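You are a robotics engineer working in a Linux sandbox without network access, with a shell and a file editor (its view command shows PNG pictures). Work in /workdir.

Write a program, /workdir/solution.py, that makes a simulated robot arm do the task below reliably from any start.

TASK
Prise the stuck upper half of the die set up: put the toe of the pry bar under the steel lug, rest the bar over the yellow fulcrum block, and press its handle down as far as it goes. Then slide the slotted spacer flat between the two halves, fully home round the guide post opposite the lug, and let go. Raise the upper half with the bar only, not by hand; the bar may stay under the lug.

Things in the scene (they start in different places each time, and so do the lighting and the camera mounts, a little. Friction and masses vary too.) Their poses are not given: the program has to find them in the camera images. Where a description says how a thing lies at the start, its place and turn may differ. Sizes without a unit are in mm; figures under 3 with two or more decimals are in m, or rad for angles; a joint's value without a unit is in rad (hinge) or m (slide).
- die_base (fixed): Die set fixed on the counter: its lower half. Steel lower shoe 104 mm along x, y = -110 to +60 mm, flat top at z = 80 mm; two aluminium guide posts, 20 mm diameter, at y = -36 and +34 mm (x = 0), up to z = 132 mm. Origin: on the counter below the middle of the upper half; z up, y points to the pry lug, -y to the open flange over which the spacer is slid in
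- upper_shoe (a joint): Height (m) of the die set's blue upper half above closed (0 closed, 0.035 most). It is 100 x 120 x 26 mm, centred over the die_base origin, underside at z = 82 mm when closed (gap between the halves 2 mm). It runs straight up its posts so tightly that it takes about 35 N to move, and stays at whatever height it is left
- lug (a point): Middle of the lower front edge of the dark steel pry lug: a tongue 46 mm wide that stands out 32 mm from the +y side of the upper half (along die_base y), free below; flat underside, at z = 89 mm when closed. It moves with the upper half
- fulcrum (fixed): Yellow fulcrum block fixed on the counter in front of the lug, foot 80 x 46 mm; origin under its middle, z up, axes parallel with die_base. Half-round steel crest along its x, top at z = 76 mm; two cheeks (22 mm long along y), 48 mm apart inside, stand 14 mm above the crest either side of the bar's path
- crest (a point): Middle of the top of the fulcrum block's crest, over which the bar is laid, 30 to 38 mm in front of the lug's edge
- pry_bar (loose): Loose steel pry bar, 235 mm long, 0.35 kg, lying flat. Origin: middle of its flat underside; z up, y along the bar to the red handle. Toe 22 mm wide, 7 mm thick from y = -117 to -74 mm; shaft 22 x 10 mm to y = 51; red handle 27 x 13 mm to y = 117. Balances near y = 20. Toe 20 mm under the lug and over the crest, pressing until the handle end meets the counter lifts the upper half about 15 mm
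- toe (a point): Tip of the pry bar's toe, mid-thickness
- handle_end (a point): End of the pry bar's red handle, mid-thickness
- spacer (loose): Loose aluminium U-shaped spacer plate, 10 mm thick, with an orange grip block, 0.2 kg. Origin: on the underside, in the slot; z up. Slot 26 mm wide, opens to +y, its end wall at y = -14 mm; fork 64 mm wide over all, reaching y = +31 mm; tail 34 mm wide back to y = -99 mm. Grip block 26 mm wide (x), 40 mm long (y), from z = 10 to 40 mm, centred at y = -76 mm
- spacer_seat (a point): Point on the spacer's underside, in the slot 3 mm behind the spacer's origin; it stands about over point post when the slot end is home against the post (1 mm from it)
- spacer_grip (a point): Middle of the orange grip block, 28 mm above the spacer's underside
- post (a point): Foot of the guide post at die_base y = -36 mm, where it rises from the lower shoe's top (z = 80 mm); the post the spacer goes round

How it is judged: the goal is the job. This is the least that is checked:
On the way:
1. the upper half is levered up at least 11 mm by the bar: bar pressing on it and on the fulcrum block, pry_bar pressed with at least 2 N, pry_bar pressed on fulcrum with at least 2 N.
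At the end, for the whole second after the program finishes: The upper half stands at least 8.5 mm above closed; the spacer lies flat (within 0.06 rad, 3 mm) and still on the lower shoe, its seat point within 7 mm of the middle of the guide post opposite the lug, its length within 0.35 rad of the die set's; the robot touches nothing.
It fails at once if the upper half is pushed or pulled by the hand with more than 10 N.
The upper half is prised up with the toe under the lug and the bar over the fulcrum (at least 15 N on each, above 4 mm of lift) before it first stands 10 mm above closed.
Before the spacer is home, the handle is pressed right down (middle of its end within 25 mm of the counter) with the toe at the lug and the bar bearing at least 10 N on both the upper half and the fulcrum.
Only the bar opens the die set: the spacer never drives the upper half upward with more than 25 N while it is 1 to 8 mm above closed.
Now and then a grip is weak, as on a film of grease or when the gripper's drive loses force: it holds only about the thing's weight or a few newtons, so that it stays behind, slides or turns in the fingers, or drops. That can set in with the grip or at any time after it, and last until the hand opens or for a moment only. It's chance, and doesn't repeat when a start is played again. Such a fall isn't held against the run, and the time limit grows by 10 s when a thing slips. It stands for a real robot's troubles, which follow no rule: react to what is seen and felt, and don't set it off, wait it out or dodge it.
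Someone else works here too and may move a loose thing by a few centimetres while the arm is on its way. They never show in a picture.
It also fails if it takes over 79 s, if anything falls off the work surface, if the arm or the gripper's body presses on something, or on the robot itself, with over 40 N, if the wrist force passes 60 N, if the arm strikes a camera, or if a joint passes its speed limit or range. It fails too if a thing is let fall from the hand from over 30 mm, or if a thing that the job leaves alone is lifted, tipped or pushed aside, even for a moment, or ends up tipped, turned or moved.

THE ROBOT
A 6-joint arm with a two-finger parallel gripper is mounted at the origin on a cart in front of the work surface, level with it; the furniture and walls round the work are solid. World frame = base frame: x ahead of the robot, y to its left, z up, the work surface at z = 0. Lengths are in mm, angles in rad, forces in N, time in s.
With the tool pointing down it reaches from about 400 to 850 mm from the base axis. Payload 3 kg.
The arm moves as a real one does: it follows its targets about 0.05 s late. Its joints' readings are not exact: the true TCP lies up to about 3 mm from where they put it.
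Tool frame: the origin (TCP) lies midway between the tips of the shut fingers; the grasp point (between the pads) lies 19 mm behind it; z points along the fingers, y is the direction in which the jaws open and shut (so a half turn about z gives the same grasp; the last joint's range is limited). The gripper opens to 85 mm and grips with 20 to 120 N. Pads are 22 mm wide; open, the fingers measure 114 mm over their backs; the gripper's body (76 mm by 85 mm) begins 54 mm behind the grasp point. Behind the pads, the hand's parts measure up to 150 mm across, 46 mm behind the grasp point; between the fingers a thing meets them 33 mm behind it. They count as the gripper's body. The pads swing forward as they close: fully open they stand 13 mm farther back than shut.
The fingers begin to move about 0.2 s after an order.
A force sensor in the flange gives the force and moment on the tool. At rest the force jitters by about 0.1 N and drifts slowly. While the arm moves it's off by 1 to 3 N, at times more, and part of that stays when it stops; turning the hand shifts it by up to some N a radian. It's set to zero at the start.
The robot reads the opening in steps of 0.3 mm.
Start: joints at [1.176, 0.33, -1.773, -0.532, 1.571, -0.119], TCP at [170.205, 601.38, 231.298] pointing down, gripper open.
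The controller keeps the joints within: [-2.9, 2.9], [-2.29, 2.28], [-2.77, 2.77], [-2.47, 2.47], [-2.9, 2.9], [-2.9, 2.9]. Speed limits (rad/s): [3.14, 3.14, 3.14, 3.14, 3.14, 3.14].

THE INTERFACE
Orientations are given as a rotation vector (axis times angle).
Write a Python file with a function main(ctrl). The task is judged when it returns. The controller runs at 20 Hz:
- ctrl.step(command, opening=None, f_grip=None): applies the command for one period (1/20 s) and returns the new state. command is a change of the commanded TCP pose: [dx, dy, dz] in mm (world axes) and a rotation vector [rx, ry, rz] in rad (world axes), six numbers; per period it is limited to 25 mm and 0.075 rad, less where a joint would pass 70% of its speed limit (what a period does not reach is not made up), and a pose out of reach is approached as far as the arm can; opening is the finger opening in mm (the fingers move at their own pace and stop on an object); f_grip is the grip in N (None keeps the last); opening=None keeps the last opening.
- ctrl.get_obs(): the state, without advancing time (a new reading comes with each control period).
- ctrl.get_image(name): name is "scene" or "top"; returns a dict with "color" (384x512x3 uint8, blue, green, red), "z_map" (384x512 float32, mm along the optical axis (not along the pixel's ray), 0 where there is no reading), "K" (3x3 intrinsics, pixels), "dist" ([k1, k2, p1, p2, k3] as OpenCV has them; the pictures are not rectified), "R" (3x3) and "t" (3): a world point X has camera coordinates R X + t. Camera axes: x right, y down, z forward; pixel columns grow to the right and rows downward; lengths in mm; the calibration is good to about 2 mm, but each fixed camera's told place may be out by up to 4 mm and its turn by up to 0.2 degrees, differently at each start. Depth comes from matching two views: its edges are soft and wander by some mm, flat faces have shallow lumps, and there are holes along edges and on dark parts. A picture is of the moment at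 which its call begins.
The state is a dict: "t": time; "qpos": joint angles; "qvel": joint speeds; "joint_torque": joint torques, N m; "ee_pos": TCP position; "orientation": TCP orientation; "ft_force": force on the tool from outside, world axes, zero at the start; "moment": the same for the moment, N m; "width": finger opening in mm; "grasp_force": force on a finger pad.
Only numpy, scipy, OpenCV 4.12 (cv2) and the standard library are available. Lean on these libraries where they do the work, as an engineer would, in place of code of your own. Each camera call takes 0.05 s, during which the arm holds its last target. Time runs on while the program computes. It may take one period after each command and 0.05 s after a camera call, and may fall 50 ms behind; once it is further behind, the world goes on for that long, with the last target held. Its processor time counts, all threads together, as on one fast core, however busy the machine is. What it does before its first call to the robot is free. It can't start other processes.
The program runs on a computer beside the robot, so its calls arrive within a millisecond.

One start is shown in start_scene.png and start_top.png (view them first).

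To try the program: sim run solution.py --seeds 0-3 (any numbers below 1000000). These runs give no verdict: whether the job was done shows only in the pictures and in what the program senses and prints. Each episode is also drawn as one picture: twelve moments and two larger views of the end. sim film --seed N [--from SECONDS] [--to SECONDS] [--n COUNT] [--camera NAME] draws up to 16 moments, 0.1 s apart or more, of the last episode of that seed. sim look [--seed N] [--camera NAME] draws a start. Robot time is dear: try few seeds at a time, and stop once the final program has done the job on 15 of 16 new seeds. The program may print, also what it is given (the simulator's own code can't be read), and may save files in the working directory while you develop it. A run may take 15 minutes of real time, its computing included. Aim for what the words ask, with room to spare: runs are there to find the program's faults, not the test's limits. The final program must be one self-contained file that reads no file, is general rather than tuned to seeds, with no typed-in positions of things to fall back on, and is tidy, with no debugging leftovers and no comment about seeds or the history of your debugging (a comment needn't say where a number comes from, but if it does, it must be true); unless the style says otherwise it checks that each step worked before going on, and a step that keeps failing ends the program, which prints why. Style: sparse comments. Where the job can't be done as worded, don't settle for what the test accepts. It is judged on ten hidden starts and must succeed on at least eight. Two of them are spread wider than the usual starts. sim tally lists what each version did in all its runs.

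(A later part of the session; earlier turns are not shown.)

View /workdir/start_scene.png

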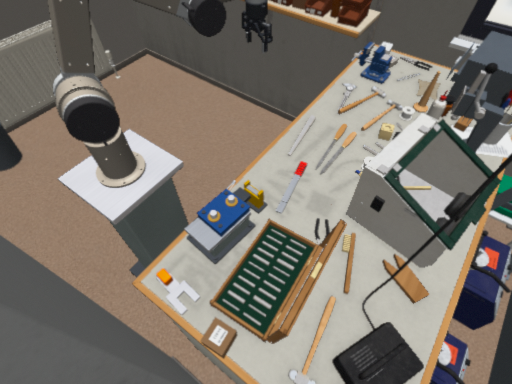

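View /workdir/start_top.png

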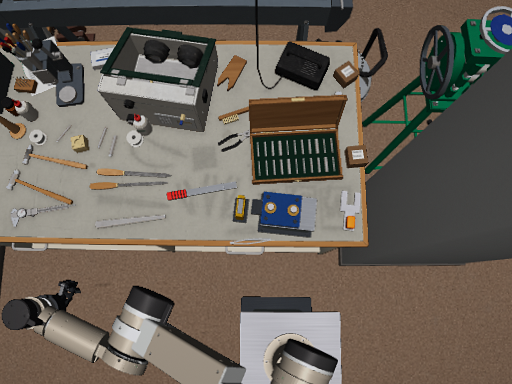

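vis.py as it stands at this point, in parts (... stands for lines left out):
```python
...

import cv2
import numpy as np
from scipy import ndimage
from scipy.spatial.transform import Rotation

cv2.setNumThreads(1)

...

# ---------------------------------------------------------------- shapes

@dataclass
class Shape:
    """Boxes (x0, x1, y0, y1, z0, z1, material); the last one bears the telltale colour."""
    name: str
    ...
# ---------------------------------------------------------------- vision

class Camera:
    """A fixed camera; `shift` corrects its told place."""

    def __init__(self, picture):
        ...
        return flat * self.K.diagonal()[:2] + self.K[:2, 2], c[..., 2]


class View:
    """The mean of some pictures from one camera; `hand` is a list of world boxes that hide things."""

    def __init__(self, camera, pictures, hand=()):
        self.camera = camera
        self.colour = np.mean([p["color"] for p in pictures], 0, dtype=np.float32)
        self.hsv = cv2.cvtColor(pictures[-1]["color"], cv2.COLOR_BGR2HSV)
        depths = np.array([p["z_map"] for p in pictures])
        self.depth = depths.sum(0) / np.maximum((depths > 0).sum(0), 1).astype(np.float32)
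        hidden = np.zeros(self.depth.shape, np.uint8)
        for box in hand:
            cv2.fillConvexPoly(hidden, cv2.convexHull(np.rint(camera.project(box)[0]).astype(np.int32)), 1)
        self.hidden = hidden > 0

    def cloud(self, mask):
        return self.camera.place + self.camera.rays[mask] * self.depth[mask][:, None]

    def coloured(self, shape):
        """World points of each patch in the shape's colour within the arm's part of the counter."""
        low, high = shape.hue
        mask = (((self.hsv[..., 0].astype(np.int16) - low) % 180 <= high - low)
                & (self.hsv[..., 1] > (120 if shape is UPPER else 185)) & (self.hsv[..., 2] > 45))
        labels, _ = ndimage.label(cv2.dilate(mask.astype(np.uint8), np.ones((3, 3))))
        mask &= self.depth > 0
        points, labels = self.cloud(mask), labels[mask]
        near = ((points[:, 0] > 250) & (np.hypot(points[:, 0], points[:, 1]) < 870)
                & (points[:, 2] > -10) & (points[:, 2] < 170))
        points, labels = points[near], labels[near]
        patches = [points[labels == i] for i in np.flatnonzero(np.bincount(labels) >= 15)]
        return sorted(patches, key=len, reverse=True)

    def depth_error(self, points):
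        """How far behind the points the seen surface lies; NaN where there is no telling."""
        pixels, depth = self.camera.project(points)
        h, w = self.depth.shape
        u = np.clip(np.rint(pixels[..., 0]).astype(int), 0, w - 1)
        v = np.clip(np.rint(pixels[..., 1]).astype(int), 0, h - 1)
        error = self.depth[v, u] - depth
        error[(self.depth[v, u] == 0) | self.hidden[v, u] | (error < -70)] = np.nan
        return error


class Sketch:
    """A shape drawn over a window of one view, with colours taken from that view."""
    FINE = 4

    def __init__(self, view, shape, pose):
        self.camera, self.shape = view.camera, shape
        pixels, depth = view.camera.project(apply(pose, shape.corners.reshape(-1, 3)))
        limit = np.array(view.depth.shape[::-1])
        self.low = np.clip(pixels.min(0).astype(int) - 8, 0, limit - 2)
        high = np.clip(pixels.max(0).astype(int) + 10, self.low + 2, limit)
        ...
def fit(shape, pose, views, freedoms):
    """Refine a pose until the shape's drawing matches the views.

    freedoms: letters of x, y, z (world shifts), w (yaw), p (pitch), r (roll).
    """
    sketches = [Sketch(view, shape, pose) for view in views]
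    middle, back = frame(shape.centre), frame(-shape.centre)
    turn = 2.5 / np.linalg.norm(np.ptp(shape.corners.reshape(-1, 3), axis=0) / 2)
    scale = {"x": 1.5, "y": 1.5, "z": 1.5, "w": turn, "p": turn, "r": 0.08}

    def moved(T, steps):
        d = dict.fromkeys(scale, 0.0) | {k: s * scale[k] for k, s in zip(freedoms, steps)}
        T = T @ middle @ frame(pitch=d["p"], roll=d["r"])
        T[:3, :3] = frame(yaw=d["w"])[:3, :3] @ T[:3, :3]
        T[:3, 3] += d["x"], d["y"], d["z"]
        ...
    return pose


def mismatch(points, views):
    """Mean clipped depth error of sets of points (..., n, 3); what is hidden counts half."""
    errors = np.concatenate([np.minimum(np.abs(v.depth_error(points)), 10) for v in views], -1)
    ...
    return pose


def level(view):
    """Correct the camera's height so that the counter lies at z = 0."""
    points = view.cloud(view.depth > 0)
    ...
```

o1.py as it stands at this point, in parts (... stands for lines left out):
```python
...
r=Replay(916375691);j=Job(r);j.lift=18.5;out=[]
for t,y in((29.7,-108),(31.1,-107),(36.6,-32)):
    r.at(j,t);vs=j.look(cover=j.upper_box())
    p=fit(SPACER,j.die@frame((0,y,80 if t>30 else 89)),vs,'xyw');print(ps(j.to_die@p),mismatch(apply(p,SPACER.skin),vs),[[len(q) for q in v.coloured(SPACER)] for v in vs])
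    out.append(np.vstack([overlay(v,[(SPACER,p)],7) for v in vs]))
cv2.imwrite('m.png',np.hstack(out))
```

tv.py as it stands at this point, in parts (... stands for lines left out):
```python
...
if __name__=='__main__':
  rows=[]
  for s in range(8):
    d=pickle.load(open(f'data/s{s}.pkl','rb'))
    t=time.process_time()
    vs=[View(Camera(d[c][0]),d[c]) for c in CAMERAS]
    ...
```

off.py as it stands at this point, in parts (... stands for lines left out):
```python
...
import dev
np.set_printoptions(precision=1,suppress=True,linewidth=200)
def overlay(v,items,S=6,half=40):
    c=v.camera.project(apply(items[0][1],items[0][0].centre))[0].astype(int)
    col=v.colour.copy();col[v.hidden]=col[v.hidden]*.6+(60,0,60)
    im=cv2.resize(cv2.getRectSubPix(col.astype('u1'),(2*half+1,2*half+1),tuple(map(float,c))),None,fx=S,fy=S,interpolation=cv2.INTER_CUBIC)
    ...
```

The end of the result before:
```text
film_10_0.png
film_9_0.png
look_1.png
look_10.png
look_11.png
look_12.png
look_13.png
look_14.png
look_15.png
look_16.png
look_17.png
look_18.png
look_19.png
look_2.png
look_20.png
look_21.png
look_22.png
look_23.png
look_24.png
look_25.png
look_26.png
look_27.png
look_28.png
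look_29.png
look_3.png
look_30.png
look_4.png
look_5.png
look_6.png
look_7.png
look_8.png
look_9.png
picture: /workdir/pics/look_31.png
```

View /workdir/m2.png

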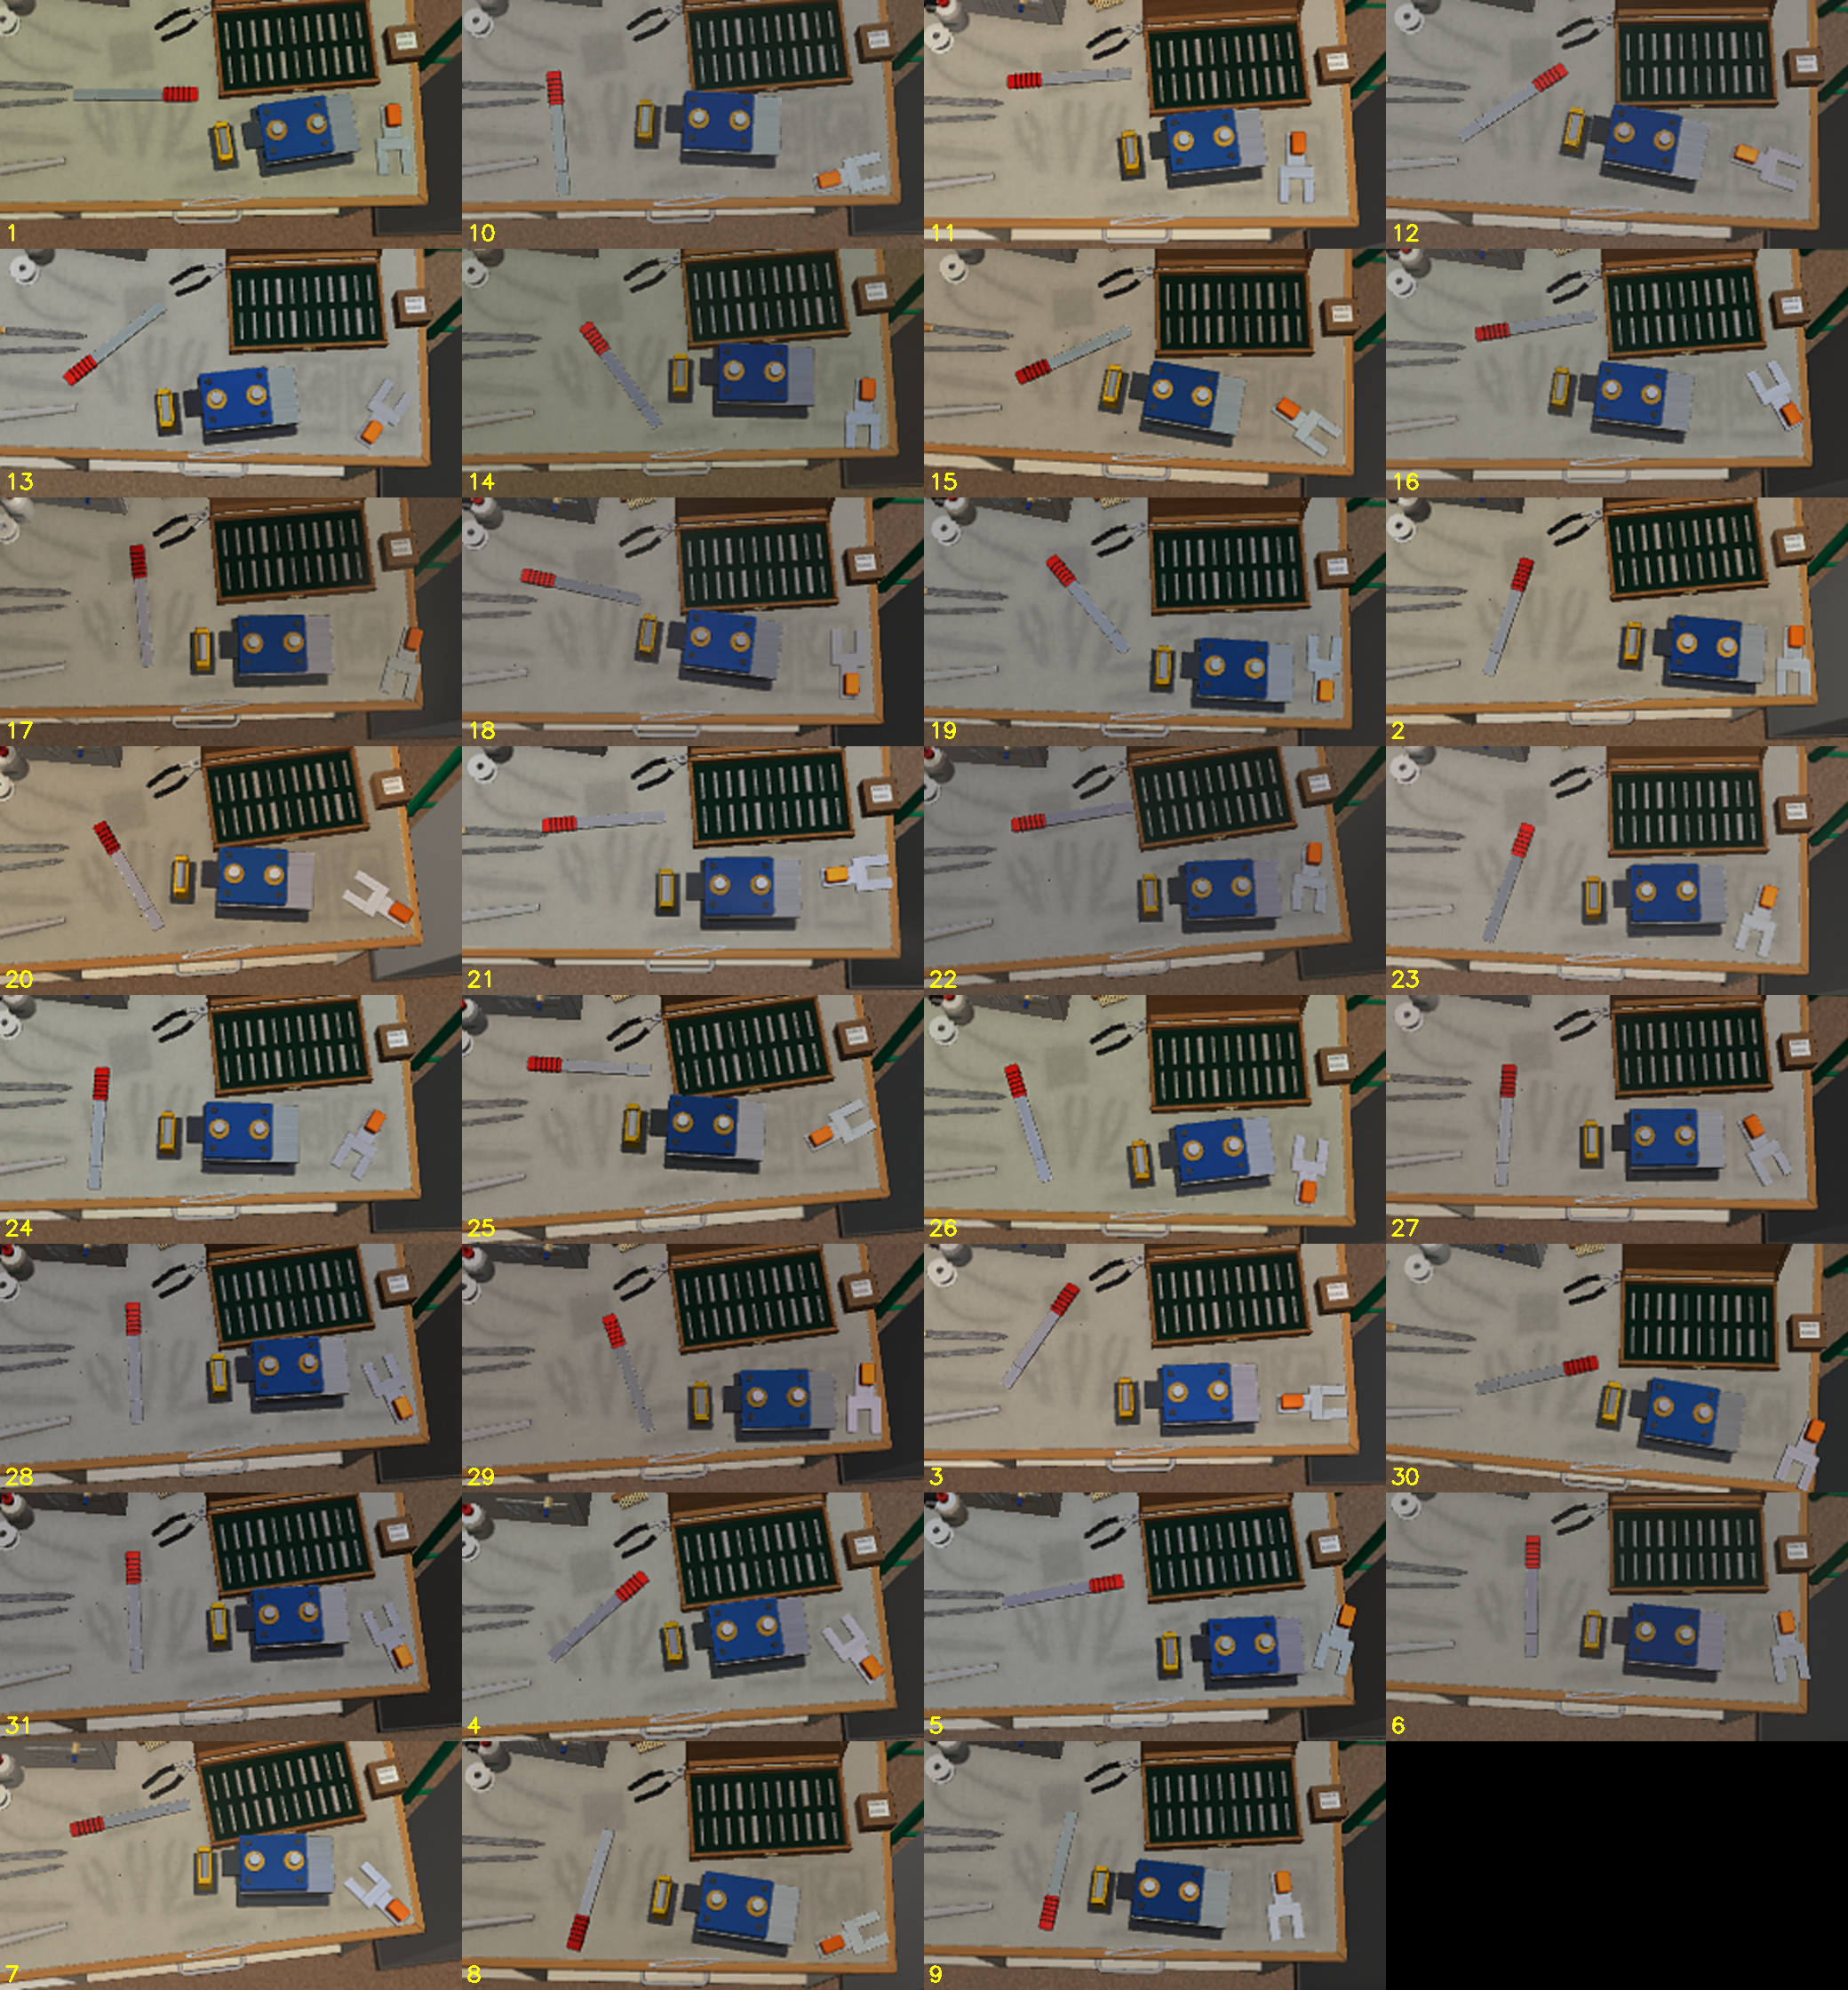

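```bash
cd /workdir; python3 - <<'E'
s=open('vis.py').read()
def rep(a,b):
    global s
    assert a in s,a
    s=s.replace(a,b)
def block(a,b,new):
    global s
    i=s.index(a);j=s.index(b,i);s=s[:i]+new+s[j:]
rep("from scipy import ndimage\n","from scipy import ndimage\nfrom scipy.optimize import differential_evolution\n")
block("@dataclass\nclass Shape","FACES =",'''def box_corners(boxes):
    return np.array([[(x, y, z) for x in b[0:2] for y in b[2:4] for z in b[4:6]] for b in boxes], float)


@dataclass(eq=False)
class Shape:
    """Boxes (x0, x1, y0, y1, z0, z1, material); the last one has the telltale colour."""
    name: str
    boxes: list
    hue: tuple
    saturation: int

    @cached_property
    def corners(self):
        return box_corners(self.boxes)

    @cached_property
    def vertices(self):
        return self.corners.reshape(-1, 3)

    @cached_property
    def mark(self):
        return self.corners[-1, 1::2].mean(0)

    def beneath(self, point, reach, rise):
        """Whether a box within reach of the point stands at least `rise` above it."""
        x, y, z = point
        return any(b[0] - reach < x < b[1] + reach and b[2] - reach < y < b[3] + reach and b[5] >= z + rise
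                   for b in self.boxes)

    @cached_property
    def skin(self):
        """Points on the open top faces, clear of their edges."""
        points = [(x, y, b[5]) for b in self.boxes
                  for x in ([(b[0] + b[1]) / 2] if b[1] - b[0] < 25 else np.linspace(b[0] + 8, b[1] - 8, 3))
                  for y in np.linspace(b[2] + 6, b[3] - 6, int((b[3] - b[2]) / 7))]
        return np.array([p for p in points if not self.beneath(p, 8, 5)])

    @cached_property
    def halo(self):
        """Points in the air just outside the top faces."""
        points = []
        for x0, x1, y0, y1, _, z, _ in self.boxes:
            points += [(x, y, z) for x in (x0 - 7, x1 + 7) for y in np.arange(y0 + 4, y1, 14)]
            points += [(x, y, z) for y in (y0 - 7, y1 + 7) for x in np.arange(x0 + 4, x1, 6)]
        return np.array([p for p in points if not self.beneath(p, 6, -6)])


BAR = Shape("pry bar", [(-11, 11, TOE_Y, -74, 0, 7, 0), (-11, 11, -74, 51, 0, 10, 0),
                        (-13.5, 13.5, 51, END_Y, 0, 13, 1)], (-8, 5), 150)
SPACER = Shape("spacer", [(-32, -13, -14, 31, 0, 10, 0), (13, 32, -14, 31, 0, 10, 0),
                          (-32, 32, -36, -14, 0, 10, 0), (-17, 17, -99, -36, 0, 10, 0),
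                          (-13, 13, -96, -56, 10, 40, 1)], (6, 24), 185)
# The blue half is drawn a little under size, which fits its outline best.
UPPER = Shape("upper half", [(-49.3, 49.3, -59.3, 59.3, 82, UPPER_TOP, 0)], (98, 122), 110)
DIE = Shape("die set", [(-52, 52, -110, 60, 68, SHOE_TOP, 1), *UPPER.boxes], (98, 122), 110)
FULCRUM = Shape("fulcrum block", [(-32, 32, -11, 11, 8, 68, 0), (-24, 24, -7, 7, 68, 74, 1),
                                  (-32, -24, -11, 11, 68, 90, 0), (24, 32, -11, 11, 68, 90, 0)], (18, 34), 170)
''')
rep('''"""A fixed camera; `shift` corrects its told place."""''','''"""A fixed camera's geometry."""''')
block("class View:","class Sketch",'''class View:
    """The mean of some pictures from one camera; `screens` are world boxes that hide things."""

    def __init__(self, camera, pictures, screens=()):
        self.camera = camera
        self.colour = np.mean([p["color"] for p in pictures], 0, dtype=np.float32)
        self.hsv = cv2.cvtColor(pictures[-1]["color"], cv2.COLOR_BGR2HSV)
        depths = np.array([p["z_map"] for p in pictures])
        self.depth = depths.sum(0) / np.maximum((depths > 0).sum(0), 1).astype(np.float32)
        hidden = np.zeros(self.depth.shape, np.uint8)
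        for box in screens:
            cv2.fillConvexPoly(hidden, cv2.convexHull(np.rint(camera.project(box)[0]).astype(np.int32)), 1)
        self.hidden = hidden > 0
        self.tints = {}

    def cloud(self, mask):
        return self.camera.place + self.camera.rays[mask] * self.depth[mask][:, None]

    def tint(self, shape):
        """Mask of the shape's telltale colour."""
        if shape not in self.tints:
            low, high = shape.hue
            mask = (((self.hsv[..., 0].astype(np.int16) - low) % 180 <= high - low)
                    & (self.hsv[..., 1] > shape.saturation) & (self.hsv[..., 2] > 45))
            self.tints[shape] = cv2.morphologyEx(mask.astype(np.uint8), cv2.MORPH_CLOSE, np.ones((3, 3))) > 0
        return self.tints[shape]

    def patches(self, shape):
        """World points of each patch of that colour within the arm's reach, largest first."""
        labels, _ = ndimage.label(self.tint(shape), np.ones((3, 3)))
        mask = (labels > 0) & (self.depth > 0)
        points, labels = self.cloud(mask), labels[mask]
        near = ((points[:, 0] > 250) & (np.hypot(points[:, 0], points[:, 1]) < 870)
                & (points[:, 2] > -10) & (points[:, 2] < 170))
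        points, labels = points[near], labels[near]
        patches = [points[labels == i] for i in np.flatnonzero(np.bincount(labels) >= 15)]
        return sorted(patches, key=len, reverse=True)

    def probe(self, points, shape):
        """How far behind the points the seen surface lies (NaN if hidden), and whether it is tinted."""
        pixels, depth = self.camera.project(points)
        h, w = self.depth.shape
        u = np.clip(np.rint(pixels[..., 0]).astype(int), 0, w - 1)
        v = np.clip(np.rint(pixels[..., 1]).astype(int), 0, h - 1)
        behind = self.depth[v, u] - depth
        behind[self.hidden[v, u] | (behind < -90)] = np.nan
        return behind, self.tint(shape)[v, u]


''')
s=s.replace("shape.corners.reshape(-1, 3)","shape.vertices")
rep("""    middle, back = frame(shape.centre), frame(-shape.centre)
""","""    middle, back = frame(shape.vertices.mean(0)), frame(-shape.vertices.mean(0))
""")
rep('"p": turn, "r": 0.08}','"p": turn}')
rep('frame(pitch=d["p"], roll=d["r"])','frame(pitch=d["p"])')
rep("w (yaw), p (pitch), r (roll).","w (yaw) and p (pitch).")
block("def mismatch(","def level(",'''def mismatch(shape, views, turns, anchors):
    """How badly depth and colour agree with the shape, for a batch of turns and places of its mark."""
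    count = len(shape.skin)
    points = (np.r_[shape.skin, shape.halo] - shape.mark) @ turns.transpose(0, 2, 1) + anchors[..., None, :]
    costs = []
    for view in views:
        behind, tinted = view.probe(points, shape)
        wrong_colour = tinted[:, :count] != (shape.skin[:, 2] == shape.mark[2])
        costs += [np.minimum(np.abs(behind[:, :count]), 10) + 4 * wrong_colour,
                  np.clip(8 - np.abs(behind[:, count:]), 0, 8)]
    costs = np.concatenate(costs, 1)
    hidden = np.isnan(costs).sum(1)
    return (np.nansum(costs, 1) + 0.4 * hidden) / (costs.shape[1] - 0.9 * hidden)


def score(shape, views, pose):
    return mismatch(shape, views, pose[None, :3, :3], apply(pose, shape.mark))[0]


def search_near(shape, views, pose, spans):
    """Best pose within spans of (x, y, z, yaw, pitch), in the thing's frame and about its mark."""
    base = pose @ frame(shape.mark)

    def cost(x):
        turns = base[:3, :3] @ Rotation.from_euler("ZX", x[3:].T).as_matrix()
        return mismatch(shape, views, turns, apply(base, x[:3].T))

    x = differential_evolution(cost, [(-s, s) for s in spans], x0=np.zeros(5), popsize=12, maxiter=22, tol=0,
                               polish=False, vectorized=True, updating="deferred", seed=0).x
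    return base @ frame(x[:3], x[3], x[4]) @ frame(-shape.mark)


def search(shape, views):
    """Rough pose of a loose thing: turn it about its coloured part until the views agree."""
    grid = np.stack(np.meshgrid(np.arange(0, 2 * np.pi, 0.08), np.linspace(-0.9, 0.9, 19)), -1).reshape(-1, 2)
    turns = Rotation.from_euler("ZX", grid).as_matrix()
    lowest = ((shape.vertices - shape.mark) @ turns[:, 2].T).min(0)
    best, pose = np.inf, None
    for view in views:
        for patch in [p for p in view.patches(shape) if np.ptp(p[:, :2], axis=0).max() < 100][:5]:
            top = patch[patch[:, 2] > np.percentile(patch[:, 2], 80) - 12]
            anchor = np.r_[top[:, :2].mean(0), np.percentile(top[:, 2], 60)]
            possible = np.flatnonzero(anchor[2] + lowest > -12)
            if len(possible):
                costs = mismatch(shape, views, turns[possible], anchor)
                if costs.min() < best:
                    best = costs.min()
                    pose = frame(anchor, *grid[possible[costs.argmin()]]) @ frame(-shape.mark)
    if pose is None:
        raise Failed(f"cannot see the {shape.name}")
    return search_near(shape, views, pose, (8, 14, 7, 0.2, 0.12))


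''')
s=s.replace(".coloured(",".patches(")
rep("""    blue = [p[np.abs(p[:, 2] - UPPER_TOP) < 6] for v in views[-1:] for p in v.patches(UPPER)]
    if not blue:
""","""    blue = [p[np.abs(p[:, 2] - UPPER_TOP) < 6] for p in views[-1].patches(UPPER)]
    if max(map(len, blue), default=0) < 300:
""")
open('vis.py','w').write(s)
E
cat > mot.py <<'E'


class Terrain:
    """Height map of everything that stays where it is."""
    CELL, ORIGIN, CELLS = 4.0, (300.0, -500.0), (170, 350)

    def __init__(self, view, loose):
        depth = cv2.medianBlur(view.depth, 3)
        points = view.camera.place + view.camera.rays[depth > 0] * depth[depth > 0][:, None]
        for shape, pose in loose.items():
            local = apply(np.linalg.inv(pose), points)
            points[((local > shape.vertices.min(0) - 10) & (local < shape.vertices.max(0) + 10)).all(1), 2] = 0
        heights = np.full(self.CELLS, -1000.0)
        np.maximum.at(heights, self.cells(points), points[:, 2])
        self.heights = ndimage.maximum_filter(heights, 5)

    def cells(self, points):
        index = np.clip(((points[..., :2] - self.ORIGIN) / self.CELL).astype(int), 0, np.array(self.CELLS) - 1)
        return index[..., 0], index[..., 1]

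    def under(self, points):
        return self.heights[self.cells(points)]


# ---------------------------------------------------------------- arm

PERIOD = 0.05
WRIST_OFFSET, WRIST_RANGE = 74.0, 2.7
GRIP_FORCE = 100.0
DOWN = np.diag([1.0, -1.0, -1.0, 1.0])


def tool_frame(pose):
    """4x4 of a tool pose (x, y, z, yaw, tilt about the jaw axis); yaw is not wrapped."""
    return frame(pose[:3], pose[3], roll=pose[4]) @ DOWN


def tool_pose(T, near_yaw):
    yaw, _, tilt = angles(T @ DOWN)
    return np.r_[T[:3, 3], near_yaw + wrap(yaw - near_yaw), tilt]


def wrist_angle(pose):
    """About where the last joint stands at a tool pose."""
    return np.arctan2(pose[1], pose[0]) - np.arcsin(WRIST_OFFSET / np.hypot(*pose[:2])) - pose[3]


def between(a, b, share, pivot=(0, 0, 0)):
    """Tool pose part of the way from a to b, with the tool point `pivot` going straight."""
    pose = a + share * (b - a)
    start, end, now = (apply(tool_frame(p), pivot) for p in (a, b, pose))
    pose[:3] += start + share * (end - start) - now
    return pose


def at_height(pose, z):
    return np.r_[pose[:2], z, pose[3:]]


def raised(pose, dz):
    return at_height(pose, pose[2] + dz)


def backed(pose, distance):
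    """The pose drawn back along the fingers."""
    return np.r_[apply(tool_frame(pose), (0, 0, -distance)), pose[3:]]


class Arm:
    def __init__(self, ctrl):
        self.ctrl = ctrl
        self.state = ctrl.get_obs()
        self.target = tool_pose(self.tool, self.state["qpos"][0] - self.state["qpos"][5])
        self.held_width = None

    @property
    def tool(self):
        T = frame(self.state["ee_pos"])
        T[:3, :3] = Rotation.from_rotvec(np.array(self.state["orientation"])).as_matrix()
        return T

    @property
    def force(self):
        return np.array(self.state["ft_force"])

    def step(self, pose, **gripper):
        turn = Rotation.from_matrix(tool_frame(pose)[:3, :3] @ tool_frame(self.target)[:3, :3].T)
        self.state = self.ctrl.step(np.r_[pose[:3] - self.target[:3], turn.as_rotvec()], **gripper)
        self.target = np.array(pose)
        if self.held_width and (abs(self.state["width"] - self.held_width) > 3.5
                                or self.state["grasp_force"] < 0.25 * GRIP_FORCE):
            self.held_width = None
            raise Failed("the grip gave way")

    def rest(self, periods=3, **gripper):
        for _ in range(periods):
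            self.step(self.target, **gripper)

    def steady_force(self):
        forces = []
        for _ in range(4):
            self.rest(1)
            forces.append(self.force)
        return np.mean(forces[1:], 0)

    def move(self, goal, speed=260.0, pivot=(0, 0, 0), limit=22.0):
        """Smooth move that backs off and fails if it meets something."""
        start, baseline = self.target, self.force
        way = np.linalg.norm(apply(tool_frame(goal), pivot) - apply(tool_frame(start), pivot))
        turn = np.linalg.norm(goal[3:] - start[3:])
        duration = max(1.57 * way / speed, 1.57 * turn / 1.4, np.sqrt(way / 300), np.sqrt(turn / 1.5))
        shares = (1 - np.cos(np.linspace(0, np.pi, int(duration / PERIOD) + 2))) / 2
        for i, share in enumerate(shares[1:], 1):
            self.step(between(start, goal, share, pivot))
            if np.linalg.norm(self.force - baseline) > limit:
                for back in shares[max(i - 5, 0):i][::-1]:
                    self.step(between(start, goal, back, pivot))
                raise Failed("the hand met something on its way")

    def creep(self, goal, speed, stop):
        """Steady move; true if stop() ended it early."""
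        start = self.target
        way = max(np.linalg.norm(goal[:3] - start[:3]), 100 * np.linalg.norm(goal[3:] - start[3:]))
        count = int(way / (speed * PERIOD)) + 1
        for i in range(1, count + 1):
            self.step(between(start, goal, i / count))
            if stop():
                return True
        return False

    def settle(self):
        """Come to rest in the free, and make up for any motion that the controller cut short."""
        self.rest()
        goal, actual = self.target, tool_pose(self.tool, self.target[3])
        if np.linalg.norm(goal[:3] - actual[:3]) > 5 or np.abs(goal[3:] - actual[3:]).max() > 0.02:
            self.rest(4)
            self.target = tool_pose(self.tool, self.target[3])
            self.move(goal)
            self.rest()

    def fingers(self, opening):
        """Open or shut, and wait until the fingers stand still."""
        self.held_width = None
        self.rest(5, opening=opening, f_grip=GRIP_FORCE)
        widths = [self.state["width"]]
        while len(widths) < 4 or (np.ptp(widths[-4:]) > 0.4 and len(widths) < 40):
            self.rest(1)
            widths.append(self.state["width"])
        return widths[-1]

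    def screens(self):
        """World boxes that cover the hand."""
        half = self.state["width"] / 2
        parts = [(-14, 14, half - 1, half + 18, -40, 2), (-14, 14, -half - 18, 1 - half, -40, 2),
                 (-20, 20, -half - 35, half + 35, -70, -40), (-20, 20, -70, 70, -115, -70),
                 (-42, 42, -42, 42, -320, -85)]
        return list(apply(self.tool, box_corners(parts)))


# ---------------------------------------------------------------- job

@dataclass
class Handling:
    """Where the TCP goes on a thing, its width there, the opening to come with, and its turning point."""
    point: tuple
    width: float
    opening: float
    pivot: tuple


HANDLING = {BAR: Handling((0, 72, 2), 27, 50, (0, 0, 0)), SPACER: Handling((0, -72, 18), 26, 46, (0, -44, 0))}
LIFT_NEEDED = 13.0
SPACER_HOME = POST_Y + 4
SPACER_CLEAR = POST_Y - 50
TRIES = 5


def ps(T):  # DBG
    return np.r_[T[:3, 3], np.degrees(angles(T))[:2]].round(1)  # DBG
# DBG
# DBG
class Job:
    def __init__(self, ctrl):
        self.ctrl, self.arm = ctrl, Arm(ctrl)
        self.cameras = {name: Camera(ctrl.get_image(name)) for name in CAMERAS}
        views = self.look()
        for view in views:
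            level(view)
        self.die, fulcrum = find_die(views)
        self.to_die = np.linalg.inv(self.die)
        self.crest = apply(self.to_die @ fulcrum, (0, 0, CREST_TOP))
        self.crest[1] = np.clip(self.crest[1], LUG_EDGE + 30, LUG_EDGE + 38)
        self.lift = 0.0
        self.seen = {shape: self.locate(shape, views) for shape in (BAR, SPACER)}
        self.terrain = Terrain(views[-1], self.seen)
        self.in_hand = None
        # Tool poses that lead back to where the held thing can be put down; empty while it is supported.
        self.trail = []

    def say(self, *text):
        print(f"{self.arm.state['t']:5.1f} s:", *text)

    # -- seeing

    def look(self, shape=None):
        screens = self.arm.screens()
        if shape is SPACER:
            screens.append(apply(self.die @ frame((0, 0, self.lift)), UPPER.vertices))
        return [View(camera, [self.ctrl.get_image(name) for _ in range(2)], screens)
                for name, camera in self.cameras.items()]

    def locate(self, shape, views, guess=None):
        """Pose of a thing that lies loose, flat or leaning."""
        poses = []
        for rough in [search(shape, views)] + ([] if guess is None else [guess]):
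            yaw, pitch, _ = angles(rough)
            heights = apply(rough, shape.vertices[shape.vertices[:, 2] == 0])[:, 2]
            floors = [z for z in (0, SHOE_TOP) if np.abs(heights - z).max() < 9]
            if floors:
                poses.append(fit(shape, frame((*rough[:2, 3], floors[0]), yaw), views, "xyw"))
            else:
                poses.append(fit(shape, frame(rough[:3, 3], yaw, pitch), views, "xyzwp"))
                poses.append(frame(rough[:3, 3], yaw, pitch))
        scores = [score(shape, views, pose) for pose in poses]
        pose = poses[np.argmin(scores)]
        self.say("locate", shape.name, *[ps(p) for p in poses], np.round(scores, 2))  # DBG
        if min(scores) > 4.5:
            raise Failed(f"cannot make out how the {shape.name} lies")
        return pose

    def held(self):
        return self.arm.tool @ self.in_hand

    def check_held(self, shape):
        """See that the thing sits in the hand as thought, and refine just where."""
        views, expected = self.look(shape), self.held()
        found = search_near(shape, views, expected, (9, 30, 14, 0.03, 0.35))
        shift = apply(found, shape.skin) - apply(expected, shape.skin)
        pose = fit(shape, expected, views, "xyw")
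        errors = score(shape, views, pose), score(shape, views, found)
        self.say("held", shape.name, ps(self.to_die @ pose), ps(np.linalg.inv(expected) @ pose), "found", ps(np.linalg.inv(expected) @ found), np.abs(shift).max(0).round(1), np.round(errors, 2))  # DBG
        astray = np.abs(shift[:, 2]).max() > 11 or np.linalg.norm(shift[:, :2].mean(0)) > 16
        if errors[0] > 5.5 or (astray and errors[0] > errors[1] + 0.6):
            raise Failed(f"the {shape.name} has shifted in the fingers")
        self.in_hand = np.linalg.inv(self.arm.tool) @ pose

    # -- handling

    def hand_for(self, pose):
        """Tool pose that puts the held thing at a pose in the die's frame."""
        return tool_pose(self.die @ pose @ np.linalg.inv(self.in_hand), self.arm.target[3])

    def grasp_for(self, shape, pose):
        """Tool pose on the thing, from which the wrist can turn it in line with the die."""
        yaw, pitch, _ = angles(pose)
        turn = wrap(angles(self.die)[0] - yaw)
        point = apply(pose, HANDLING[shape].point)
        goal = apply(self.die, (0, 260 if shape is BAR else -140, 0))

        def effort(grasp):
            reach = max(abs(wrist_angle(grasp)), abs(wrist_angle(np.r_[goal, grasp[3] + turn])))
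            return max(reach, WRIST_RANGE), abs(grasp[3] - self.arm.target[3])

        return min((np.r_[point, yaw + (k + 0.5) * np.pi, pitch * (1 if k % 2 else -1)] for k in range(-4, 4)),
                   key=effort)

    def travel(self, goal):
        """Go empty-handed, over everything on the way."""
        arm = self.arm
        ring = 45 * np.array([(np.cos(a), np.sin(a)) for a in np.arange(0, 6.2, 0.5)] + [(0, 0)])
        way = np.linspace(arm.target[:2], goal[:2], 30)[:, None] + ring
        safe = min(self.terrain.under(way).max(), 140) + 25
        if arm.target[2] < safe:
            arm.move(at_height(arm.target, safe))
        arm.move(at_height(goal, max(safe, goal[2])), speed=400)
        if goal[2] < safe:
            arm.move(goal)
        arm.settle()

    def beside(self, grasp, up=65, aside=35):
        """Upright pose above a grasp, out of the scene camera's line of sight."""
        away = grasp[:2] - self.cameras["scene"].place[:2]
        pose = np.r_[grasp[:2] + aside * away / np.linalg.norm(away), grasp[2] + up, grasp[3], 0]
        fingers = apply(tool_frame(pose), [(x, y, 0) for x in (-15, 15) for y in (-45, -20, 20, 45)])
        return at_height(pose, max(pose[2], min(self.terrain.under(fingers).max(), 140) + 20))

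    def opening_for(self, shape, grasp):
        """The usual opening, or less where the knuckles would come near something."""
        for opening in np.arange(HANDLING[shape].opening, HANDLING[shape].width + 10, -3):
            knuckles = apply(tool_frame(grasp), [(x, y * (opening / 2 + 30), -50) for x in (-12, 12) for y in (-1, 1)])
            if (self.terrain.under(knuckles) < knuckles[:, 2]).all():
                break
        return float(opening)

    def pick(self, shape):
        """Grip the thing; returns how it lay, in the die's frame."""
        arm = self.arm
        arm.rest(1, opening=HANDLING[shape].opening)
        pose = self.seen.pop(shape) if shape in self.seen else self.locate(shape, self.look(shape))
        for _ in range(3):
            self.travel(self.beside(self.grasp_for(shape, pose)))
            before, pose = pose, self.locate(shape, self.look(shape), pose)
            if np.abs(apply(pose, shape.vertices) - apply(before, shape.vertices)).max() < 12:
                break
            self.say(f"the {shape.name} is not where it was")
        grasp = self.grasp_for(shape, pose)
        arm.rest(1, opening=self.opening_for(shape, grasp))
        arm.move(backed(grasp, 34))
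        baseline = arm.steady_force()

        def touching():
            return np.linalg.norm(arm.force - baseline) > 5

        if arm.creep(backed(grasp, 6), 45, touching):
            raise Failed(f"the fingers met something above the {shape.name}")
        if arm.creep(grasp, 20, touching):
            arm.move(backed(arm.target, 2.5), limit=60)
        width = arm.fingers(0)
        self.say("grip", width, arm.state["grasp_force"], arm.force - baseline)  # DBG
        # The pads give a little.
        if not -4.5 < width - HANDLING[shape].width < 2:
            raise Failed(f"the fingers shut to {width:.0f} mm on the {shape.name}")
        arm.held_width = width
        self.in_hand = np.linalg.inv(tool_frame(arm.target)) @ pose
        return self.to_die @ pose

    def carry(self, shape, goal):
        """Bring the held thing to a pose in the die's frame, no higher than need be."""
        arm = self.arm
        start, end = arm.target, self.hand_for(goal)
        if abs(wrist_angle(end)) > 2.85:
            end[3] += 2 * np.pi * np.sign(wrist_angle(end))
        pivot = apply(self.in_hand, HANDLING[shape].pivot)
        thing = apply(self.in_hand, np.r_[shape.skin, shape.vertices] * (1, 1, 0))
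        hand = [(x, y, -55) for x in (-35, 0, 35) for y in (-60, -30, 0, 30, 60)]

        def height(a, b):
            frames = [tool_frame(at_height(between(a, b, s, pivot), 0)) for s in np.linspace(0, 1, 16)]
            points = np.array([apply(T, np.r_[thing, hand]) for T in frames])
            return max((self.terrain.under(points) - points[..., 2]).max() + 16, start[2] + 24)

        def turned(pose, like):
            new = np.r_[pose[:3], like[3:]]
            new[:2] += (apply(tool_frame(pose), pivot) - apply(tool_frame(new), pivot))[:2]
            return new

        routes = [[start, end], [start, turned(start, end), end], [start, turned(end, start), end]]
        plans = [[at_height(b, height(a, b)) for a, b in zip(route, route[1:])] for route in routes]
        plan = min(plans, key=lambda legs: np.mean([leg[2] for leg in legs]) + 10 * len(legs))
        self.say("plan", [round(p[2]) for p in plan])  # DBG
        self.trail = [start]
        arm.move(raised(start, 24), speed=80)
        arm.rest()
        self.check_held(shape)
        for leg in plan:
            if leg[2] > arm.target[2]:
                climb = leg[2] - arm.target[2]
                arm.move(raised(arm.target, climb), speed=150)
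                if climb > 30:
                    arm.rest()
                    self.check_held(shape)
            self.trail.append(arm.target)
            arm.move(at_height(leg, arm.target[2]), speed=200, pivot=pivot)
        if arm.target[2] > end[2] + 8:
            arm.settle()
            self.check_held(shape)
        arm.move(end, speed=150, limit=12)
        self.trail.append(end)
        arm.settle()
        self.check_held(shape)

    def touch_down(self, shape, height):
        """Feel for a support of known height with the held thing, and hold it just above."""
        arm = self.arm
        baseline = arm.steady_force()
        rises = [0.0]

        def touching():
            rises.append(arm.force[2] - baseline[2])
            return min(rises[-2:]) > 1.8 or rises[-1] > 5

        if not arm.creep(raised(arm.target, height - self.held()[2, 3] - 8), 10, touching):
            raise Failed(f"the {shape.name} found no support")
        error = height - self.held()[2, 3]
        self.say("touch", round(error, 1), np.round(rises[-6:], 1))  # DBG
        if error < -9:
            raise Failed(f"the {shape.name} hangs low in the fingers")
        self.in_hand = np.linalg.inv(arm.tool) @ frame((0, 0, error)) @ self.held()
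        arm.move(raised(arm.target, 2))
        arm.rest()
        self.check_held(shape)

    def let_go(self, shape):
        arm = self.arm
        opening = self.opening_for(shape, arm.target)
        if arm.state["width"] < opening - 2:
            arm.fingers(opening)
        self.in_hand, self.trail = None, []
        arm.move(backed(arm.target, 35), speed=120, limit=40)

    def put_down(self, shape):
        """Lay a badly held thing on the counter, here if there is room, else back along the way."""
        arm = self.arm
        x, y, _ = HANDLING[shape].pivot
        footing = [(x + dx, y + dy, 0) for dx in (-28, 28) for dy in (-28, 28)]
        while self.trail:
            pose = tool_frame(arm.target) @ self.in_hand
            if (self.terrain.under(apply(pose, np.r_[shape.skin, shape.vertices])).max() < 13
                    and self.terrain.under(apply(pose, footing)).min() > -10):
                goal = np.r_[arm.target[:2], HANDLING[shape].point[2], arm.target[3], 0]
                break
            goal = self.trail.pop()
            arm.move(at_height(goal, max(goal[2], arm.target[2])), speed=120, limit=35,
                     pivot=apply(self.in_hand, HANDLING[shape].pivot))
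        arm.rest(2, f_grip=25)
        baseline = arm.steady_force()
        arm.creep(raised(goal, 2), 45, lambda: np.linalg.norm(arm.force - baseline) > 22)

    def recover(self, shape):
        """Get the hand empty and out of the cameras' way."""
        arm = self.arm
        arm.held_width = None
        arm.rest(4)
        if self.trail and arm.state["width"] > HANDLING[shape].width - 12:
            self.put_down(shape)
        self.let_go(shape)
        self.stand_back()

    def stand_back(self):
        arm = self.arm
        arm.move(np.r_[arm.target[:2], max(arm.target[2], 170), arm.target[3], 0], limit=40)
        arm.move(self.beside(arm.target, 0, 50))
        arm.settle()

    # -- prising

    def bar_at(self, toe_y, above=0.0, pitch=0.0):
        """Pose of the bar over the crest, tipped handle down about it."""
        return frame(self.crest + (0, 0, above), pitch=-pitch) @ frame((0, toe_y - self.crest[1] - TOE_Y, 0))

    def press(self, toe_y):
        """Swing the handle down about the crest; true once it is felt to meet the counter."""
        arm = self.arm
        floor = np.arcsin(CREST_TOP / (END_Y - TOE_Y - self.crest[1] + toe_y))
        baseline, pitch, loads, stop = arm.steady_force(), 0.0, [0.0], 36.0
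        while pitch < floor + 0.16 and loads[-1] < stop:
            if pitch < floor - 0.03:
                pitch += 0.009
            else:
                pitch += 0.003
                stop = np.clip(np.median(loads[-20:]) + 8, 27, 36)
            arm.step(self.hand_for(self.bar_at(toe_y, pitch=pitch)))
            loads.append((arm.force - baseline) @ -arm.tool[:3, 2])
            if np.linalg.norm(arm.force - baseline) > 44:
                break
        self.say("press", round(pitch, 3), round(floor, 3), np.round(loads[::2], 0))  # DBG
        arm.step(self.hand_for(self.bar_at(toe_y, pitch=pitch - 0.01)))
        return loads[-1] >= stop and pitch > floor - 0.09

    def prise(self):
        arm = self.arm
        toe_y = LUG_EDGE - (22 if self.lift < 3 else 25)
        lay = self.pick(BAR)
        crest = apply(np.linalg.inv(lay), self.crest)
        if abs(crest[0]) < 18 and TOE_Y < crest[1] < 10 and abs(crest[2]) < 9 and abs(angles(lay)[0]) < 0.5:
            # It already lies over the crest: bring it level there.
            arm.move(self.hand_for(self.bar_at(self.crest[1] - crest[1] + TOE_Y, 3)), speed=60,
                     pivot=apply(self.in_hand, crest))
            arm.move(self.hand_for(self.bar_at(LUG_EDGE + 10, 3)), speed=60, limit=12)
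            self.trail = [self.hand_for(self.bar_at(self.crest[1] + 45, 12))]
            arm.move(raised(arm.target, 6))
        else:
            self.carry(BAR, self.bar_at(self.crest[1] + 45, 12))
            arm.move(self.hand_for(self.bar_at(LUG_EDGE + 10, 10)), speed=110, limit=8)
        self.touch_down(BAR, CREST_TOP)
        baseline = arm.steady_force()
        if arm.creep(self.hand_for(self.bar_at(toe_y, 1)), 30, lambda: np.linalg.norm(arm.force - baseline) > 7):
            raise Failed("the toe did not go under the lug")
        self.trail = []
        pressed = self.press(toe_y)
        self.let_go(BAR)
        arm.move(np.r_[arm.target[:2], 130, arm.target[3], 0])
        views = self.look()
        self.measure_lift(views)
        if self.lift < LIFT_NEEDED:
            raise Failed(f"the upper half rose only {self.lift:.0f} mm")
        end = apply(self.locate(BAR, views, self.die @ self.bar_at(toe_y, pitch=0.45)), (0, END_Y, 6.5))
        self.say("end", end)  # DBG
        if end[2] > (17 if pressed else 11):
            raise Failed("the handle did not reach the counter")
        self.say(f"handle down, upper half up {self.lift:.0f} mm")

    def measure_lift(self, views):
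        blue = [p for p in views[0].patches(UPPER) if np.linalg.norm(p.mean(0)[:2] - self.die[:2, 3]) < 60]
        if not blue:
            raise Failed("cannot see the upper half")
        rough = np.median(blue[0][:, 2]) - UPPER_TOP
        self.lift = fit(UPPER, self.die @ frame((0, 0, rough)), views[:1], "z")[2, 3]
        self.say("lift", round(rough, 1), round(self.lift, 1))  # DBG

    # -- the spacer

    def slide_home(self):
        """Slide the spacer in until the post stops it, giving way sideways."""
        arm = self.arm
        side = 0.0
        for _ in range(4):
            arm.move(self.hand_for(frame((side, SPACER_CLEAR, SHOE_TOP + 1.5))), speed=70, limit=9)
            baseline, y, force = arm.steady_force(), SPACER_CLEAR, np.zeros(3)
            while y < SPACER_HOME + 8 and force[1] > -7 and np.linalg.norm(force) < 20:
                y += 1.4 if SPACER_CLEAR + 20 < y < SPACER_HOME - 5 else 0.6
                arm.step(self.hand_for(frame((side, y, SHOE_TOP + 1.2))))
                force = self.to_die[:3, :3] @ (arm.force - baseline)
                side += np.clip(0.15 * (force[0] - np.clip(force[0], -2, 2)), -0.6, 0.6)
                if y > SPACER_HOME - 20:
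                    self.trail = []
            self.say("home", round(y, 1), round(side, 1), force)  # DBG
            if y > SPACER_HOME - 20:
                arm.move(self.hand_for(frame((side, y - 1, SHOE_TOP))), limit=40)
                return
            self.say("the fork met the post")
            side += np.copysign(3, force[0])
        raise Failed("the fork does not go round the post")

    def insert(self):
        arm = self.arm
        lay = self.pick(SPACER)
        yaw, pitch, _ = angles(lay)
        entry = frame((0, -112, SHOE_TOP + 9))
        if abs(lay[0, 3]) < 40 and lay[1, 3] > -100 and abs(lay[2, 3] - SHOE_TOP) < 10 and abs(yaw) < 0.8:
            # It already lies on the flange: draw it back clear of the post.
            self.trail = [arm.target]
            arm.move(self.hand_for(frame((*lay[:2, 3], SHOE_TOP + 3), yaw)), speed=40)
            arm.move(self.hand_for(frame((*apply(lay, (0, -100 - lay[1, 3], 0))[:2], SHOE_TOP + 3), yaw)), speed=70)
            arm.move(self.hand_for(entry), speed=70)
        else:
            self.carry(SPACER, entry)
        self.touch_down(SPACER, SHOE_TOP)
        self.slide_home()
        expected = self.held()
        self.let_go(SPACER)
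        arm.move(self.beside(arm.target, 50, 60))
        arm.rest()
        pose = self.locate(SPACER, self.look(SPACER), expected)
        self.seen[SPACER] = pose
        pose = self.to_die @ pose
        miss = np.linalg.norm(apply(pose, (0, -3, 0)) - (0, POST_Y, SHOE_TOP))
        yaw, pitch, _ = angles(pose)
        if miss > 5 or abs(yaw) > 0.2 or abs(pitch) > 0.05:
            raise Failed(f"the spacer lies {miss:.0f} mm from its seat")
        self.say(f"spacer home, {miss:.1f} mm from the post's middle and {yaw:.2f} rad off line")

    def run(self):
        for step, shape in ((self.prise, BAR), (self.insert, SPACER)):
            for attempt in range(1, TRIES + 1):
                try:
                    step()
                    break
                except Failed as reason:
                    self.say(f"try {attempt} with the {shape.name} failed: {reason}")
                    self.recover(shape)
            else:
                raise Failed(f"{TRIES} tries with the {shape.name} failed")


def main(ctrl):
    try:
        Job(ctrl).run()
    except Failed as reason:
        print(f"Stopped: {reason}")
E
cat > build.sh <<'E'
cat vis.py mot.py wrap.py > dev.py
cat vis.py mot.py | grep -v '# DBG' > solution.py
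E
sh build.sh; sed -i 's/items\[0\]\[0\].centre/items[0][0].vertices.mean(0)/' off.py tv.py
cat > o1.py <<'E'
from off import *
import time
class C:
    def __init__(s,d): s.d=d;s.k=0
    def get_obs(s): return s.d['obs']
    def get_image(s,n): s.k+=1;return s.d[n][s.k%3]
for s in range(8):
    t=time.process_time();j=Job(C(pickle.load(open(f'data/s{s}.pkl','rb'))));print(time.process_time()-t)
r=Replay(916375691);j=Job(r)
for t,sh,p in((6.8,BAR,(53,252.7,22.8,-135.7)),(10.6,BAR,(0,289,84.7,0)),(13.4,BAR,(0,220,75.7,0)),(26.1,SPACER,(24.5,-206,23.2,-85)),(29.7,SPACER,(0,-110,89,0)),(31.1,SPACER,(0,-107,80,0))):
  j.lift=18.5*(t>20)
  for d in (frame(),frame((0,20,0)),frame(HANDLING[sh].point,pitch=.1*(-1 if sh is BAR else 1.5))@frame(-np.array(HANDLING[sh].point))):
    r.at(j,t);j.in_hand=np.linalg.inv(j.arm.tool)@j.die@frame(p[:3],np.radians(p[3]))@d
    t0=time.process_time()
    try: j.check_held(sh)
    except Failed as e: print('     ',e)
  print(time.process_time()-t0)
r.at(j,20.1);vs=j.look();j.measure_lift(vs);print(apply(j.locate(BAR,vs),(0,117,6.5)))
r.at(j,36.6);print(ps(j.to_die@j.locate(SPACER,j.look(SPACER))))
E
python3 o1.py
```

```text
  0.0 s: locate pry bar [ 582.2  267.2    0.  -144.7    0. ] [1.2]
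  0.0 s: locate spacer [ 482.4 -182.     0.   -93.     0. ] [1.]
1.137961433
  0.0 s: locate pry bar [577.1 280.5   0.  179.3   0. ] [0.9]
  0.0 s: locate spacer [ 449.7 -197.7    0.    91.8    0. ] [1.1]
1.25576949
  0.0 s: locate pry bar [ 543.   323.4    0.  -108.5    0. ] [1.3]
  0.0 s: locate spacer [ 410.7 -211.3    0.    85.9    0. ] [1.2]
0.9139194910000001
  0.0 s: locate pry bar [ 595.5  335.9    0.  -123.8    0. ] [1.4]
  0.0 s: locate spacer [ 458.3 -209.3    0.  -179.2    0. ] [1.2]
1.348328435
  0.0 s: locate pry bar [ 567.7  280.8    0.  -142.     0. ] [1.1]
  0.0 s: locate spacer [ 497.2 -176.2    0.   -60.     0. ] [1.]
1.2586495510000004
  0.0 s: locate pry bar [ 595.4  284.1    0.  -171.4    0. ] [1.4]
  0.0 s: locate spacer [ 451.8 -225.     0.    69.7    0. ] [1.1]
0.9209778099999992
  0.0 s: locate pry bar [556.9 272.1   0.  -86.5   0. ] [1.3]
  0.0 s: locate spacer [ 454.  -223.6    0.   100.7    0. ] [1.1]
1.1920343679999998
  0.0 s: locate pry bar [571.1 252.1   0.  156.4   0. ] [1.2]
  0.0 s: locate spacer [ 416.4 -218.2    0.    88.5    0. ] [1.]
1.1944796789999987
  0.1 s: locate pry bar [ 582.   267.4   -0.  -144.7    0. ] [1.2]
  0.1 s: locate spacer [ 482.5 -182.     0.   -93.     0. ] [0.9]
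  6.8 s: held pry bar [  53.1  252.5   22.8 -135.8    0. ] [ 0.1  0.2  0.  -0.1  0. ] found [ 1.5  2.8 -2.   0.4  1.5] [0.9 3.4 4.9] [1.8 1.2]
  6.8 s: held pry bar [  53.1  252.5   22.8 -135.8    0. ] [  0.1 -19.8   0.   -0.1   0. ] found [  1.6 -17.4  -2.5   0.8   1.6] [12.8 14.4  5.5] [1.8 1.1]
      the pry bar has shifted in the fingers
  6.8 s: held pry bar [  50.2  252.9   30.  -134.5   -5.7] [ 1.8 -2.3 -0.2  1.2 -0. ] found [ 0.6  3.9 -9.8  0.4  7.5] [ 1.1  2.  24.5] [3.7 1.2]
      the pry bar has shifted in the fingers
0.10796640400000079
 10.6 s: held pry bar [ -3.2 294.8  84.7  -0.2   0. ] [-3.2  5.8  0.  -0.2  0. ] found [-2.5  6.9 -0.3 -0.3  0.6] [2.1 7.2 1.5] [1.4 1. ]
 10.6 s: held pry bar [ -3.2 294.9  84.7  -0.1   0. ] [ -3.2 -14.1   0.   -0.1   0. ] found [ -2.4 -12.4  -0.6  -0.1   0.8] [ 4.4 12.1  2.1] [1.3 0.9]
 10.6 s: held pry bar [  0.5 292.9  91.9   3.   -5.7] [ 0.5  3.7  0.4  3.  -0. ] found [-1.6  7.8 -6.7 -1.7  6.8] [ 4.   6.5 20.5] [4.5 1. ]
      the pry bar has shifted in the fingers
0.16844678400000035
 13.4 s: held pry bar [ -0.5 220.   75.7  -0.5   0. ] [-0.5 -0.   0.  -0.5  0. ] found [-0.  -0.1 -0.  -0.8  0.2] [1.5 0.5 0.5] [1.2 1.1]
 13.4 s: held pry bar [ -0.4 222.2  75.7  -0.5   0. ] [ -0.4 -17.8   0.   -0.5   0. ] found [  0.2 -18.    0.1   0.6   0.5] [ 3.7 18.   1. ] [1.1 1.1]
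 13.4 s: held pry bar [  3.1 213.6  82.9   2.4  -5.7] [ 3.1 -6.5 -0.7  2.4 -0. ] found [-0.2  2.1 -6.6  0.4  6.3] [ 0.9  0.8 18.9] [4.2 1.1]
      the pry bar has shifted in the fingers
0.14398498999999987
 26.1 s: held spacer [  24.3 -206.1   23.2  -85.6    0. ] [ 0.1 -0.2 -0.  -0.6  0. ] found [-2.8 -1.2 -2.9  0.3 -1.2] [1.  3.  3.4] [1.7 0.8]
 26.1 s: held spacer [  24.5 -206.    23.2  -85.8    0. ] [ -0.  -20.    0.   -0.8   0. ] found [ -2.2 -21.8  -2.7  -0.4  -1.1] [21.5  4.1  3.2] [1.6 0.8]
      the spacer has shifted in the fingers
 26.1 s: held spacer [  25.2 -206.8   34.2  -86.2    8.6] [ 0.9 -1.3  0.2 -1.2  0. ] found [ -2.2  -5.8 -13.3   0.2  -9.7] [ 2.5  2.4 18.1] [4.1 0.8]
      the spacer has shifted in the fingers
0.13912749200000007
 29.7 s: held spacer [   0.7 -107.8   89.    -1.7    0. ] [ 0.7  2.2  0.  -1.7  0. ] found [-3.1  3.8 -1.9  1.1  0.3] [3.1 4.7 2.3] [1.6 0.8]
 29.7 s: held spacer [   0.7 -107.7   89.    -1.6    0. ] [  0.7 -17.7   0.   -1.6   0. ] found [ -2.3 -16.9  -1.8   0.8  -0. ] [ 5.2 16.8  1.8] [1.6 0.8]
      the spacer has shifted in the fingers
 29.7 s: held spacer [   0.5 -107.2  100.    -3.3    8.6] [ 0.5  1.  -0.1 -3.3  0. ] found [ -2.4  -0.6 -13.1   0.3  -8. ] [ 2.1  6.5 16.4] [4.3 0.8]
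      the spacer has shifted in the fingers
0.18248503400000082
 31.1 s: held spacer [  -0.2 -107.3   80.    -1.4    0. ] [-0.2 -0.3  0.  -1.4  0. ] found [-1.1  0.  -0.3 -1.2  4.1] [3.5 2.4 6.8] [1.2 1. ]
 31.1 s: held spacer [  -0.2 -107.4   80.    -1.3    0. ] [ -0.2 -20.4   0.   -1.3   0. ] found [ -0.3 -20.9  -0.3  -0.6   2.7] [ 4.7 22.4  4.6] [1.2 1.1]
 31.1 s: held spacer [  -0.4 -106.1   91.    -3.4    8.6] [-0.4 -1.   0.1 -3.3  0. ] found [ -0.2  -4.2 -11.    0.4  -5.9] [ 0.6  2.  14.1] [4.2 1.1]
      the spacer has shifted in the fingers
0.1945643429999997
 20.1 s: lift 17.7 18.2
 20.1 s: locate pry bar [519.  205.3  52.4  -9.5 -24.9] [520.4 202.2  53.4 -11.8 -25. ] [1.9 1.4]
[542.7 308.7   9.8]
 36.6 s: locate spacer [487.2  -7.6  80.   -9.4   0. ] [1.3]
[  0.8 -33.5  80.   -0.9   0.    0. ]
```

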